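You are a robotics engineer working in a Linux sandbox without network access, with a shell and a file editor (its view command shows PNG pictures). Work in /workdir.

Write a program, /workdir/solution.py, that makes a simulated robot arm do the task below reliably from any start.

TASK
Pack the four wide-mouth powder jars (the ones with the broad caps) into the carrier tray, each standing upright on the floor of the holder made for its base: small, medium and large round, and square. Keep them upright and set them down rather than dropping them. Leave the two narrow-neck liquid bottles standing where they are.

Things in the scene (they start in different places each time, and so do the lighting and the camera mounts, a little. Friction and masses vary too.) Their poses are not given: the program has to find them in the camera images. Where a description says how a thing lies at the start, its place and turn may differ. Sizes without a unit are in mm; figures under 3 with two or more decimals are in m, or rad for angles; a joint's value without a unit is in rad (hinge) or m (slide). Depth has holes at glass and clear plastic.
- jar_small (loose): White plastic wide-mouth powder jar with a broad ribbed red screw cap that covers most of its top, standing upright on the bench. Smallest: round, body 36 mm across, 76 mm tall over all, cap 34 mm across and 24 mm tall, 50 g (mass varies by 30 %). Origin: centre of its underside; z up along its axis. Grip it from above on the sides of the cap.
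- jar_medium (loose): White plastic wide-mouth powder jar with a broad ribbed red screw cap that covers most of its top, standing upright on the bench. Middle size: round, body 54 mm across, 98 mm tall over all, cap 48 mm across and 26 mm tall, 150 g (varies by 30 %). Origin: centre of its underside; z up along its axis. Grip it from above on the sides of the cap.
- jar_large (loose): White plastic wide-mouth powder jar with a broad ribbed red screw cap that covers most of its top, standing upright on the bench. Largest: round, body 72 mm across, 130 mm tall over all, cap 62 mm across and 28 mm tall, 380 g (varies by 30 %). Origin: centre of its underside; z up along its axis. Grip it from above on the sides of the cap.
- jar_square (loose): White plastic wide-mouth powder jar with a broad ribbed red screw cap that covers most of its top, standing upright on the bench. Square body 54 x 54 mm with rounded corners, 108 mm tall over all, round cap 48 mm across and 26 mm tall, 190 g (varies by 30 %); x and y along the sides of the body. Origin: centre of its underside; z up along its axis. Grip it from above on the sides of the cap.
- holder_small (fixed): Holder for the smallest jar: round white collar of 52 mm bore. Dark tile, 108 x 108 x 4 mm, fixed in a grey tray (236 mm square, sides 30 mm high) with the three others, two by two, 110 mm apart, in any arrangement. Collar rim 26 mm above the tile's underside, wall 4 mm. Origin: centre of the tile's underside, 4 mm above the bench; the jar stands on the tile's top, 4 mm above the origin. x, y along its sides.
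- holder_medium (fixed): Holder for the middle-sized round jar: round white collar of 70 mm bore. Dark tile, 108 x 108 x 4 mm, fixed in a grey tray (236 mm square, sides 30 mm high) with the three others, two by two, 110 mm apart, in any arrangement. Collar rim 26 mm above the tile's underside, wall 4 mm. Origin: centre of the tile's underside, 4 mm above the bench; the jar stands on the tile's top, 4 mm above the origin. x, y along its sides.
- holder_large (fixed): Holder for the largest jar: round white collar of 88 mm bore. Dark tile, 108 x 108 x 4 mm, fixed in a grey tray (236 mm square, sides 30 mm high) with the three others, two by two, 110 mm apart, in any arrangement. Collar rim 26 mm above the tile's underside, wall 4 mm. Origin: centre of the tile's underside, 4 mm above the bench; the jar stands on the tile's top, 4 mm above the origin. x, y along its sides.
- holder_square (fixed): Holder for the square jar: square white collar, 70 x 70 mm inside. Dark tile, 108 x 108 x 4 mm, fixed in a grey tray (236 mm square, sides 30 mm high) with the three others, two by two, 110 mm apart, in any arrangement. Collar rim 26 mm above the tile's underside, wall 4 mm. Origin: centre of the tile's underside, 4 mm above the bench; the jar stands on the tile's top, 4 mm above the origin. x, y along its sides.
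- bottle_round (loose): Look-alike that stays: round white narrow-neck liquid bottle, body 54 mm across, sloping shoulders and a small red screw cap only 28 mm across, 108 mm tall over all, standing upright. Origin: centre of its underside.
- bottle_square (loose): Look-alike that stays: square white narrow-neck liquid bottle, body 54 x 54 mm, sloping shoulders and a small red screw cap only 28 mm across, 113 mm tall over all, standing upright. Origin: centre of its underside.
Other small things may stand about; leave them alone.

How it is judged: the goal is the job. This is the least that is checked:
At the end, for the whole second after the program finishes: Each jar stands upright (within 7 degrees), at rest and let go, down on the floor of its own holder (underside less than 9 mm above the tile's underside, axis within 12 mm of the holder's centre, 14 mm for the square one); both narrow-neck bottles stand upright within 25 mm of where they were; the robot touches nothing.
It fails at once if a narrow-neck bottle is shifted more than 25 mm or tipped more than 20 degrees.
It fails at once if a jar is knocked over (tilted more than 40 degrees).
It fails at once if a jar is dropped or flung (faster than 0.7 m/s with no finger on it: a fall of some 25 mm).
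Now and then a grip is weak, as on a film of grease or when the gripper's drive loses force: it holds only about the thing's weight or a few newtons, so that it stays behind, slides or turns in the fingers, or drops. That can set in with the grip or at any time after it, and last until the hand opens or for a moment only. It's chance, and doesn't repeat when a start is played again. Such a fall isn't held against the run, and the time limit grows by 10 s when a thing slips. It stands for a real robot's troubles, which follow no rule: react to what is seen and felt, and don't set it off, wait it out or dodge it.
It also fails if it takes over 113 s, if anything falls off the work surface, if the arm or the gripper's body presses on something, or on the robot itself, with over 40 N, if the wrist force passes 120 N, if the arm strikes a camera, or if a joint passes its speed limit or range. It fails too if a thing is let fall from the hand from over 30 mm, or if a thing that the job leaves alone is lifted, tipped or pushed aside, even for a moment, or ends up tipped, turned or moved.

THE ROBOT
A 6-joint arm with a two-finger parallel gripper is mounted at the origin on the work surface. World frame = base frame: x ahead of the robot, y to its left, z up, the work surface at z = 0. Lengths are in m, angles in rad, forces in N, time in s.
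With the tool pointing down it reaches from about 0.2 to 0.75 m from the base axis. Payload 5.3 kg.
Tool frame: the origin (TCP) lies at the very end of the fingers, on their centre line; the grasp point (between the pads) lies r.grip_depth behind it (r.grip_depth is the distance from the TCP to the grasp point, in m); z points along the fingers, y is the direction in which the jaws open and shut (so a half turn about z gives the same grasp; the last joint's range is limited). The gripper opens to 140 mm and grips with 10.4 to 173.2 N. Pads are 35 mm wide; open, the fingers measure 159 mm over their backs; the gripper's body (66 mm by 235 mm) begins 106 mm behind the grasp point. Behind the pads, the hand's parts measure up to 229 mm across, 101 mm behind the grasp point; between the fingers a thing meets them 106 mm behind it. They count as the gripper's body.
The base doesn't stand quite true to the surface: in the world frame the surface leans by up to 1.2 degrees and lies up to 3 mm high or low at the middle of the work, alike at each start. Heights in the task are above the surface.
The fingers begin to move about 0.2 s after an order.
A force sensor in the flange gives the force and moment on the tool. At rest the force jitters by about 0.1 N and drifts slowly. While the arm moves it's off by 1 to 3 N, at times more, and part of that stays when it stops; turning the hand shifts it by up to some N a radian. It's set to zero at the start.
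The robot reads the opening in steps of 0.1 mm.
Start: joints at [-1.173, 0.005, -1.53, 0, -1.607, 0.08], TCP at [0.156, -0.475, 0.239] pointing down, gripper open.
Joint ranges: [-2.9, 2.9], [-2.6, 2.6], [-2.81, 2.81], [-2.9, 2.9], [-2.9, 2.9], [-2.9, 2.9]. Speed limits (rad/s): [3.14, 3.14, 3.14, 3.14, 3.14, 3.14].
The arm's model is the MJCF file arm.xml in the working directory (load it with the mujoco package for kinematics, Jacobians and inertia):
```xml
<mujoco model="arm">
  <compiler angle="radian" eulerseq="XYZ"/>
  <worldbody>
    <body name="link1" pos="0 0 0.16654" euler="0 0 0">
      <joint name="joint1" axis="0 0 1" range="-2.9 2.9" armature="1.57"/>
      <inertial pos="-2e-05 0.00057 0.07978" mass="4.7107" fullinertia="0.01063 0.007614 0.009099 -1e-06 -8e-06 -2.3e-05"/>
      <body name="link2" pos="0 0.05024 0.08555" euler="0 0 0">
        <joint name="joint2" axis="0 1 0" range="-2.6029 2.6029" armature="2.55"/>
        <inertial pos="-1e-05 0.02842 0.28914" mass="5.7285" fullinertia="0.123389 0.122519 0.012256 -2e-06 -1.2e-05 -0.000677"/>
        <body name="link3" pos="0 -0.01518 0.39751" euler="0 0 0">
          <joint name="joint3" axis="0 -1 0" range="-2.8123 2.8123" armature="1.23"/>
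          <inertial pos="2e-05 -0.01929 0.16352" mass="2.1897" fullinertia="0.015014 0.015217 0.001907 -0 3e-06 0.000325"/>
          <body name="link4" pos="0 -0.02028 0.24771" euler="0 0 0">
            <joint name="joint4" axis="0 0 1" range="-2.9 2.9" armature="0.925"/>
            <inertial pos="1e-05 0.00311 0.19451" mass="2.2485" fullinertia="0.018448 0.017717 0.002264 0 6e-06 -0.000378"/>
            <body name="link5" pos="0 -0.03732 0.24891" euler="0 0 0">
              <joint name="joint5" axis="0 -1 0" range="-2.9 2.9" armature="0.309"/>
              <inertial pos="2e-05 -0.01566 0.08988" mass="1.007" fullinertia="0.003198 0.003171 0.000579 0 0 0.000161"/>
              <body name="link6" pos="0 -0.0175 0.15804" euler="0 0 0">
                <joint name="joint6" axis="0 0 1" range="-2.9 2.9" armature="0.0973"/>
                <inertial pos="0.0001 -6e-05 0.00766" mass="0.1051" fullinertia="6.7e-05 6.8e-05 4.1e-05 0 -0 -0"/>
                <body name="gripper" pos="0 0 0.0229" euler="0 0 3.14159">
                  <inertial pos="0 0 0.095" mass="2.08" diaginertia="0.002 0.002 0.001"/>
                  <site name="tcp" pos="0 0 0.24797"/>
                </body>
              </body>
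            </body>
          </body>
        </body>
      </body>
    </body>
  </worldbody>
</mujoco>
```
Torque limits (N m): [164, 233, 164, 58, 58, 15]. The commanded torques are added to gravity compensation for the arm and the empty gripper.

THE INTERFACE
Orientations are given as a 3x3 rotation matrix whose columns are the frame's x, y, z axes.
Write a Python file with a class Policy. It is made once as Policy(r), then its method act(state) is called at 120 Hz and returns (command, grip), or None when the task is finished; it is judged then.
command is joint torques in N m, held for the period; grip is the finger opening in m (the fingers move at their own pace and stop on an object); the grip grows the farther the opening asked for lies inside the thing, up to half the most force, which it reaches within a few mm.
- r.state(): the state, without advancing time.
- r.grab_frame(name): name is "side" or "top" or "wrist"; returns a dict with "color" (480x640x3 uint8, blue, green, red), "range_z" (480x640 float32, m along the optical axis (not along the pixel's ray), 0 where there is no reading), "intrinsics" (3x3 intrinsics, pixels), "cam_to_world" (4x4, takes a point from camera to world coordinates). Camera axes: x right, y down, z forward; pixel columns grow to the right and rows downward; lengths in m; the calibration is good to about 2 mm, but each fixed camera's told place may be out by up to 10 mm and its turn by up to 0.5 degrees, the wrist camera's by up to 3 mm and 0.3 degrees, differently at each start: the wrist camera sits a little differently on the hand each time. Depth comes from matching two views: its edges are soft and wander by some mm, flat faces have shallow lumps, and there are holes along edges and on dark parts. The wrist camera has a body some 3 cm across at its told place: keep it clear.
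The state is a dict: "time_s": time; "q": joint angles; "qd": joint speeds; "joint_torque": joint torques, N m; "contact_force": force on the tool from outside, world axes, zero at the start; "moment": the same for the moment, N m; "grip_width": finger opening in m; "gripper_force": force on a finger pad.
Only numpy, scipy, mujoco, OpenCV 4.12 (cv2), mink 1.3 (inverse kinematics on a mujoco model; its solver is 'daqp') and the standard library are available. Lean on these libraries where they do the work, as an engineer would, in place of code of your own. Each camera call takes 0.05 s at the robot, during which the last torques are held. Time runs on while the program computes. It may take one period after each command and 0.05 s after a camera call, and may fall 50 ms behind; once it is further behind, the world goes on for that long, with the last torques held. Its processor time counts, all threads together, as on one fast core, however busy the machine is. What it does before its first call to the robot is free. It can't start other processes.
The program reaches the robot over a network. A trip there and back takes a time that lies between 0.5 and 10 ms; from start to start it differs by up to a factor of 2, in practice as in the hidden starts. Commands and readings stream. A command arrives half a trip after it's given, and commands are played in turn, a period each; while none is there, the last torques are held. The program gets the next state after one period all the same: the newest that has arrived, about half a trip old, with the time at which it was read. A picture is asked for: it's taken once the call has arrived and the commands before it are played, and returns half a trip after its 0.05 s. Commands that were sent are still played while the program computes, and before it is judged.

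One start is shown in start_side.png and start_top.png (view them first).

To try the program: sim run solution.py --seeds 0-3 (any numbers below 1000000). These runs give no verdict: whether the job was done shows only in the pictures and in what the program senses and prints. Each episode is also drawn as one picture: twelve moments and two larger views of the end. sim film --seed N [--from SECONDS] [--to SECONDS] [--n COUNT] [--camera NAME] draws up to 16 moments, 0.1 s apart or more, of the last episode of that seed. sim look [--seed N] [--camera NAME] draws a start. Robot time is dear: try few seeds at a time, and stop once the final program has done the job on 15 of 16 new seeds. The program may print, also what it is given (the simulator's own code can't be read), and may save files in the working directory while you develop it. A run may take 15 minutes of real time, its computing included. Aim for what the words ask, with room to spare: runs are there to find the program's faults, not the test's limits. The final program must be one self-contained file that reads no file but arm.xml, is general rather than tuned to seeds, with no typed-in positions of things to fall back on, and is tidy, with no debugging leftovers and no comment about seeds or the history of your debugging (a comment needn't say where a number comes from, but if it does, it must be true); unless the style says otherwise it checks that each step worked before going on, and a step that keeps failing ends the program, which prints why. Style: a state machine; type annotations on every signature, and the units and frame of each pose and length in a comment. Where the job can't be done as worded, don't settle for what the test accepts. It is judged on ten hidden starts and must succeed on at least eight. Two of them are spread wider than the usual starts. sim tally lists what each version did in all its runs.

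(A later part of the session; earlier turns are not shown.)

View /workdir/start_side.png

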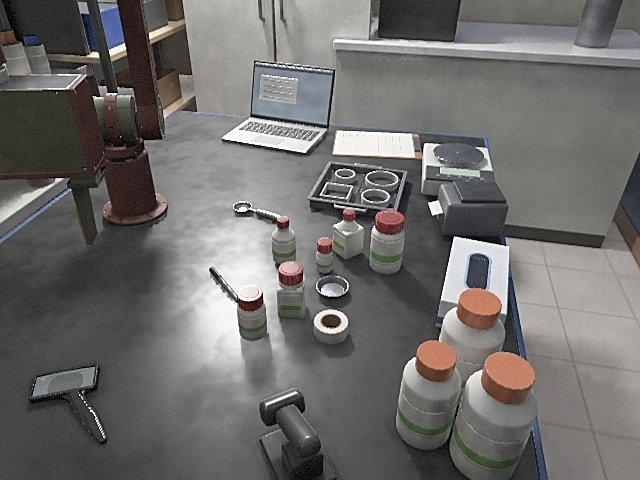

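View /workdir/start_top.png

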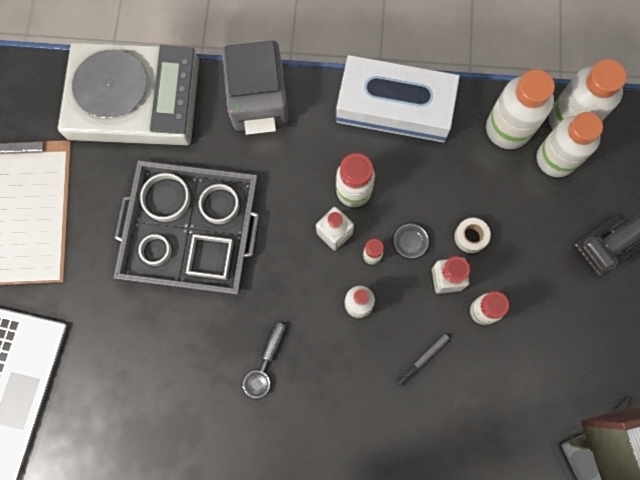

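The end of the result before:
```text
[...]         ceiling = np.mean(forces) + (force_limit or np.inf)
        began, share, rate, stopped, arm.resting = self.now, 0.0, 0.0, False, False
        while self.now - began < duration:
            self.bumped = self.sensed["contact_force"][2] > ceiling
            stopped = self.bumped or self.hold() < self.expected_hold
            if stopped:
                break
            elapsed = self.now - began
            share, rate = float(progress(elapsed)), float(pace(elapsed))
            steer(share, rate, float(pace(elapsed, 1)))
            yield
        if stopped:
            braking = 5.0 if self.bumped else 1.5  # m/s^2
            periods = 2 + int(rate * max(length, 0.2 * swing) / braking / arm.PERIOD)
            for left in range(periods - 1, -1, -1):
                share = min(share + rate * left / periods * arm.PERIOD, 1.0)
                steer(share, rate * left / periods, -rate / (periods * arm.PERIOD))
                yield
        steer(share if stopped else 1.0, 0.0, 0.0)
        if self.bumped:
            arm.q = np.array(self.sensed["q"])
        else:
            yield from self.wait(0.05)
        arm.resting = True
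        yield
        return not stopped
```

```bash
cd /workdir; PYTHONPATH=dev python - <<'E'
from ed import Ed
e=Ed()
e.rep('''def wrap(angle: Any, period: float = 2 * np.pi) -> Any:
    """The equivalent angle nearest to zero, in rad."""
    return (angle + period / 2) % period - period / 2''','''def wrap(angle: float) -> float:
    """The equivalent angle nearest to zero, in rad."""
    return (angle + np.pi) % (2 * np.pi) - np.pi''')
e.rep('''def make_pose(position: Iterable[float], rotation: Array) -> Array:
''','''def make_pose(position: Iterable[float], rotation: Array) -> Array:
    """A pose from its origin (m) and its axes, both in the parent frame."""
''')
e.rep('''-> tuple[Array, Array]:
    """The largest near-level plane: its pose (origin among its points) and which points lie on it."""''','''-> Array:
    """Pose of the largest near-level plane, with its origin among the points within tolerance (m)."""''')
e.rep("1.0]))), inliers","1.0])))")
e.rep("plane, _ = fit_plane","plane = fit_plane");e.rep("face, _ = fit_plane","face = fit_plane")
e.rep('''"""A container's catalogue sizes, in m."""''','''"""A container's sizes, in m."""''')
e.rep('''        level, line = self.plan_route()
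        start = self.tool()
''','''        level, line = self.plan_route()
        if self.raised(level)[2, 3] > self.tool()[2, 3] + 0.01:
            return self.retry(f"the {self.jar.name} hangs too low for its route", State.LIFT)
        start = self.tool()
''')
e.rep('''    return {KINDS[row]: standing_pose(caps[column])
            for row, column in zip(*linear_sum_assignment(mismatch ** 2)) if mismatch[row, column] < 0.012}''','''    pairs = zip(*linear_sum_assignment(mismatch ** 2))
    return {KINDS[kind]: standing_pose(caps[cap]) for kind, cap in pairs if mismatch[kind, cap] < 0.012}''')
e.rep('''            direction = np.clip((self.qd + 0.02 * np.clip(self.qdd, -0.5, 0.5) + 8 * error) / 0.004, -1, 1)
            torque += 0.95 * self.friction * direction + self.VISCOUS * self.qd''','''            wanted = self.qd + 0.02 * np.clip(self.qdd, -0.5, 0.5) + 8 * error  # rad/s
            torque += 0.95 * self.friction * np.clip(wanted / 0.004, -1, 1) + self.VISCOUS * self.qd''')
e.rep('''        cruise = max(length / speed, swing / (1.2 if self.expected_hold else 1.8), 1.05 * effort ** 0.5, 0.2)
''','''        joint_speed = 1.2 if self.expected_hold else 1.8  # rad/s
        cruise = max(length / speed, swing / joint_speed, 1.05 * np.sqrt(effort), 0.2)  # s
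''')
e.rep('''        effort = max(''','''        # The speed rises smoothly until ramp, stays level until cruise, and falls until duration.
        effort = max(''')
e.rep('''        [[0, 0, -0.18], [0.033, 0.118, 0.068]],         # gripper's body''','''        [[0, 0, -0.18], [0.033, 0.118, 0.068]],           # gripper's body''')
e.rep('''0.065, 0.12]]])         # wrist''','''0.065, 0.12]]])           # wrist''')
e.rep('''class Tray:
''','''class Tray:
    """Where the tray is and how its holders are arranged."""
''')
e.rep('''class Policy:
''','''class Policy:
    """Each state is a generator that yields once per control period and returns the next state."""

''')
e.rep('''    def hold(self) -> Hold:
''','''    def hold(self) -> Hold:
        """How well the closed fingers have the present jar, by their force and opening."""
''')
e.save()
import re
for n in ('dev/mk.py','dev/t.py'):
    t=open(n).read().replace('S.wrap(','wq(').replace('degrees(wrap(','degrees(wq(')
    t=t.replace('import pickle,time\n','import pickle,time\nwq=lambda a,p:(a+p/2)%p-p/2\n') if 'mk' in n else 'wq=lambda a,p:(a+p/2)%p-p/2\n'+t
    open(n,'w').write(t)
E
rm dev/r145013* dev/r144943*; sed -i 's/DIST=.*/DIST=[.30,.07]/' dev/inj.txt; python dev/mk.py dev/inj.txt; sim run dev/rec.py --seeds 110;  sed -i 's/DIST=.*/DIST=[.15,.13]/' dev/inj.txt; python dev/mk.py dev/inj.txt; sim run dev/rec.py --seeds 100
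```

```text
seed 110: ran (105.72 s, 3.92 s of it while the program computed)
  peaks (forces smoothed over 0.04 s; joint_speed as a share of its limit): {'wrist_N': 6.34, 'joint_speed': 0.57}
  printed:
    13.4 INJECT drop small jar
    13.8 s: CARRY: the grip on the small jar gave on the way
    54.5 INJECT drop large jar
    54.9 s: CARRY: the grip on the large jar gave on the way
    62.9 s: LIFT: the grip on the large jar gave on lifting
    84.5 seated small jar False [0.8 0.8 0.8] yaw -0
    84.5 s: REVIEW: the small jar isn't seen seated
    85.8 s: LOCATE: the small jar isn't where it was expected
    104.3 seated small jar True [ 1.2 -0.4  0.9] yaw -0
    104.3 seated medium jar True [0.1 1.1 1.1] yaw -0
    104.3 seated large jar True [-1.4  0.4  0.5] yaw -0
    104.3 seated square jar True [0.4 0.7 0.9] yaw -2
    104.3 s: all four jars stand in their holders
    dev/r149331.pkl cam [ 0.0002 -0.0005  0.    ] fric [1.05 1.12 1.05 1.06 1.07 1.05] n [0.0138 0.0155 0.9998]
seed 110 drawn, picture: /workdir/pics/film_33_110.png
1 run
seed 100: ran (54.02 s, 3.47 s of it while the program computed)
  peaks (forces smoothed over 0.04 s; joint_speed as a share of its limit): {'wrist_N': 17.97, 'joint_speed': 0.57}
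  printed:
    16.1 INJECT drop small jar
    16.5 s: CARRY: the grip on the small jar gave on the way
    19.0 s: LOCATE: the small jar is still moving
    23.4 s: GRASP: the hand met something above the small jar
    30.1 s: GRASP: the hand met something above the small jar
    36.9 s: GRASP: the hand met something above the small jar
    44.1 s: GRASP: the hand met something above the small jar
    52.7 s: gave up in GRASP: the hand met something above the small jar (5 failures)
    dev/r149880.pkl cam [-0.0006 -0.0002 -0.    ] fric [1.05 1.04 1.07 0.96 1.08 1.06] n [0.014  0.0156 0.9998]
seed 100 drawn, picture: /workdir/pics/film_34_100.png
1 run
```

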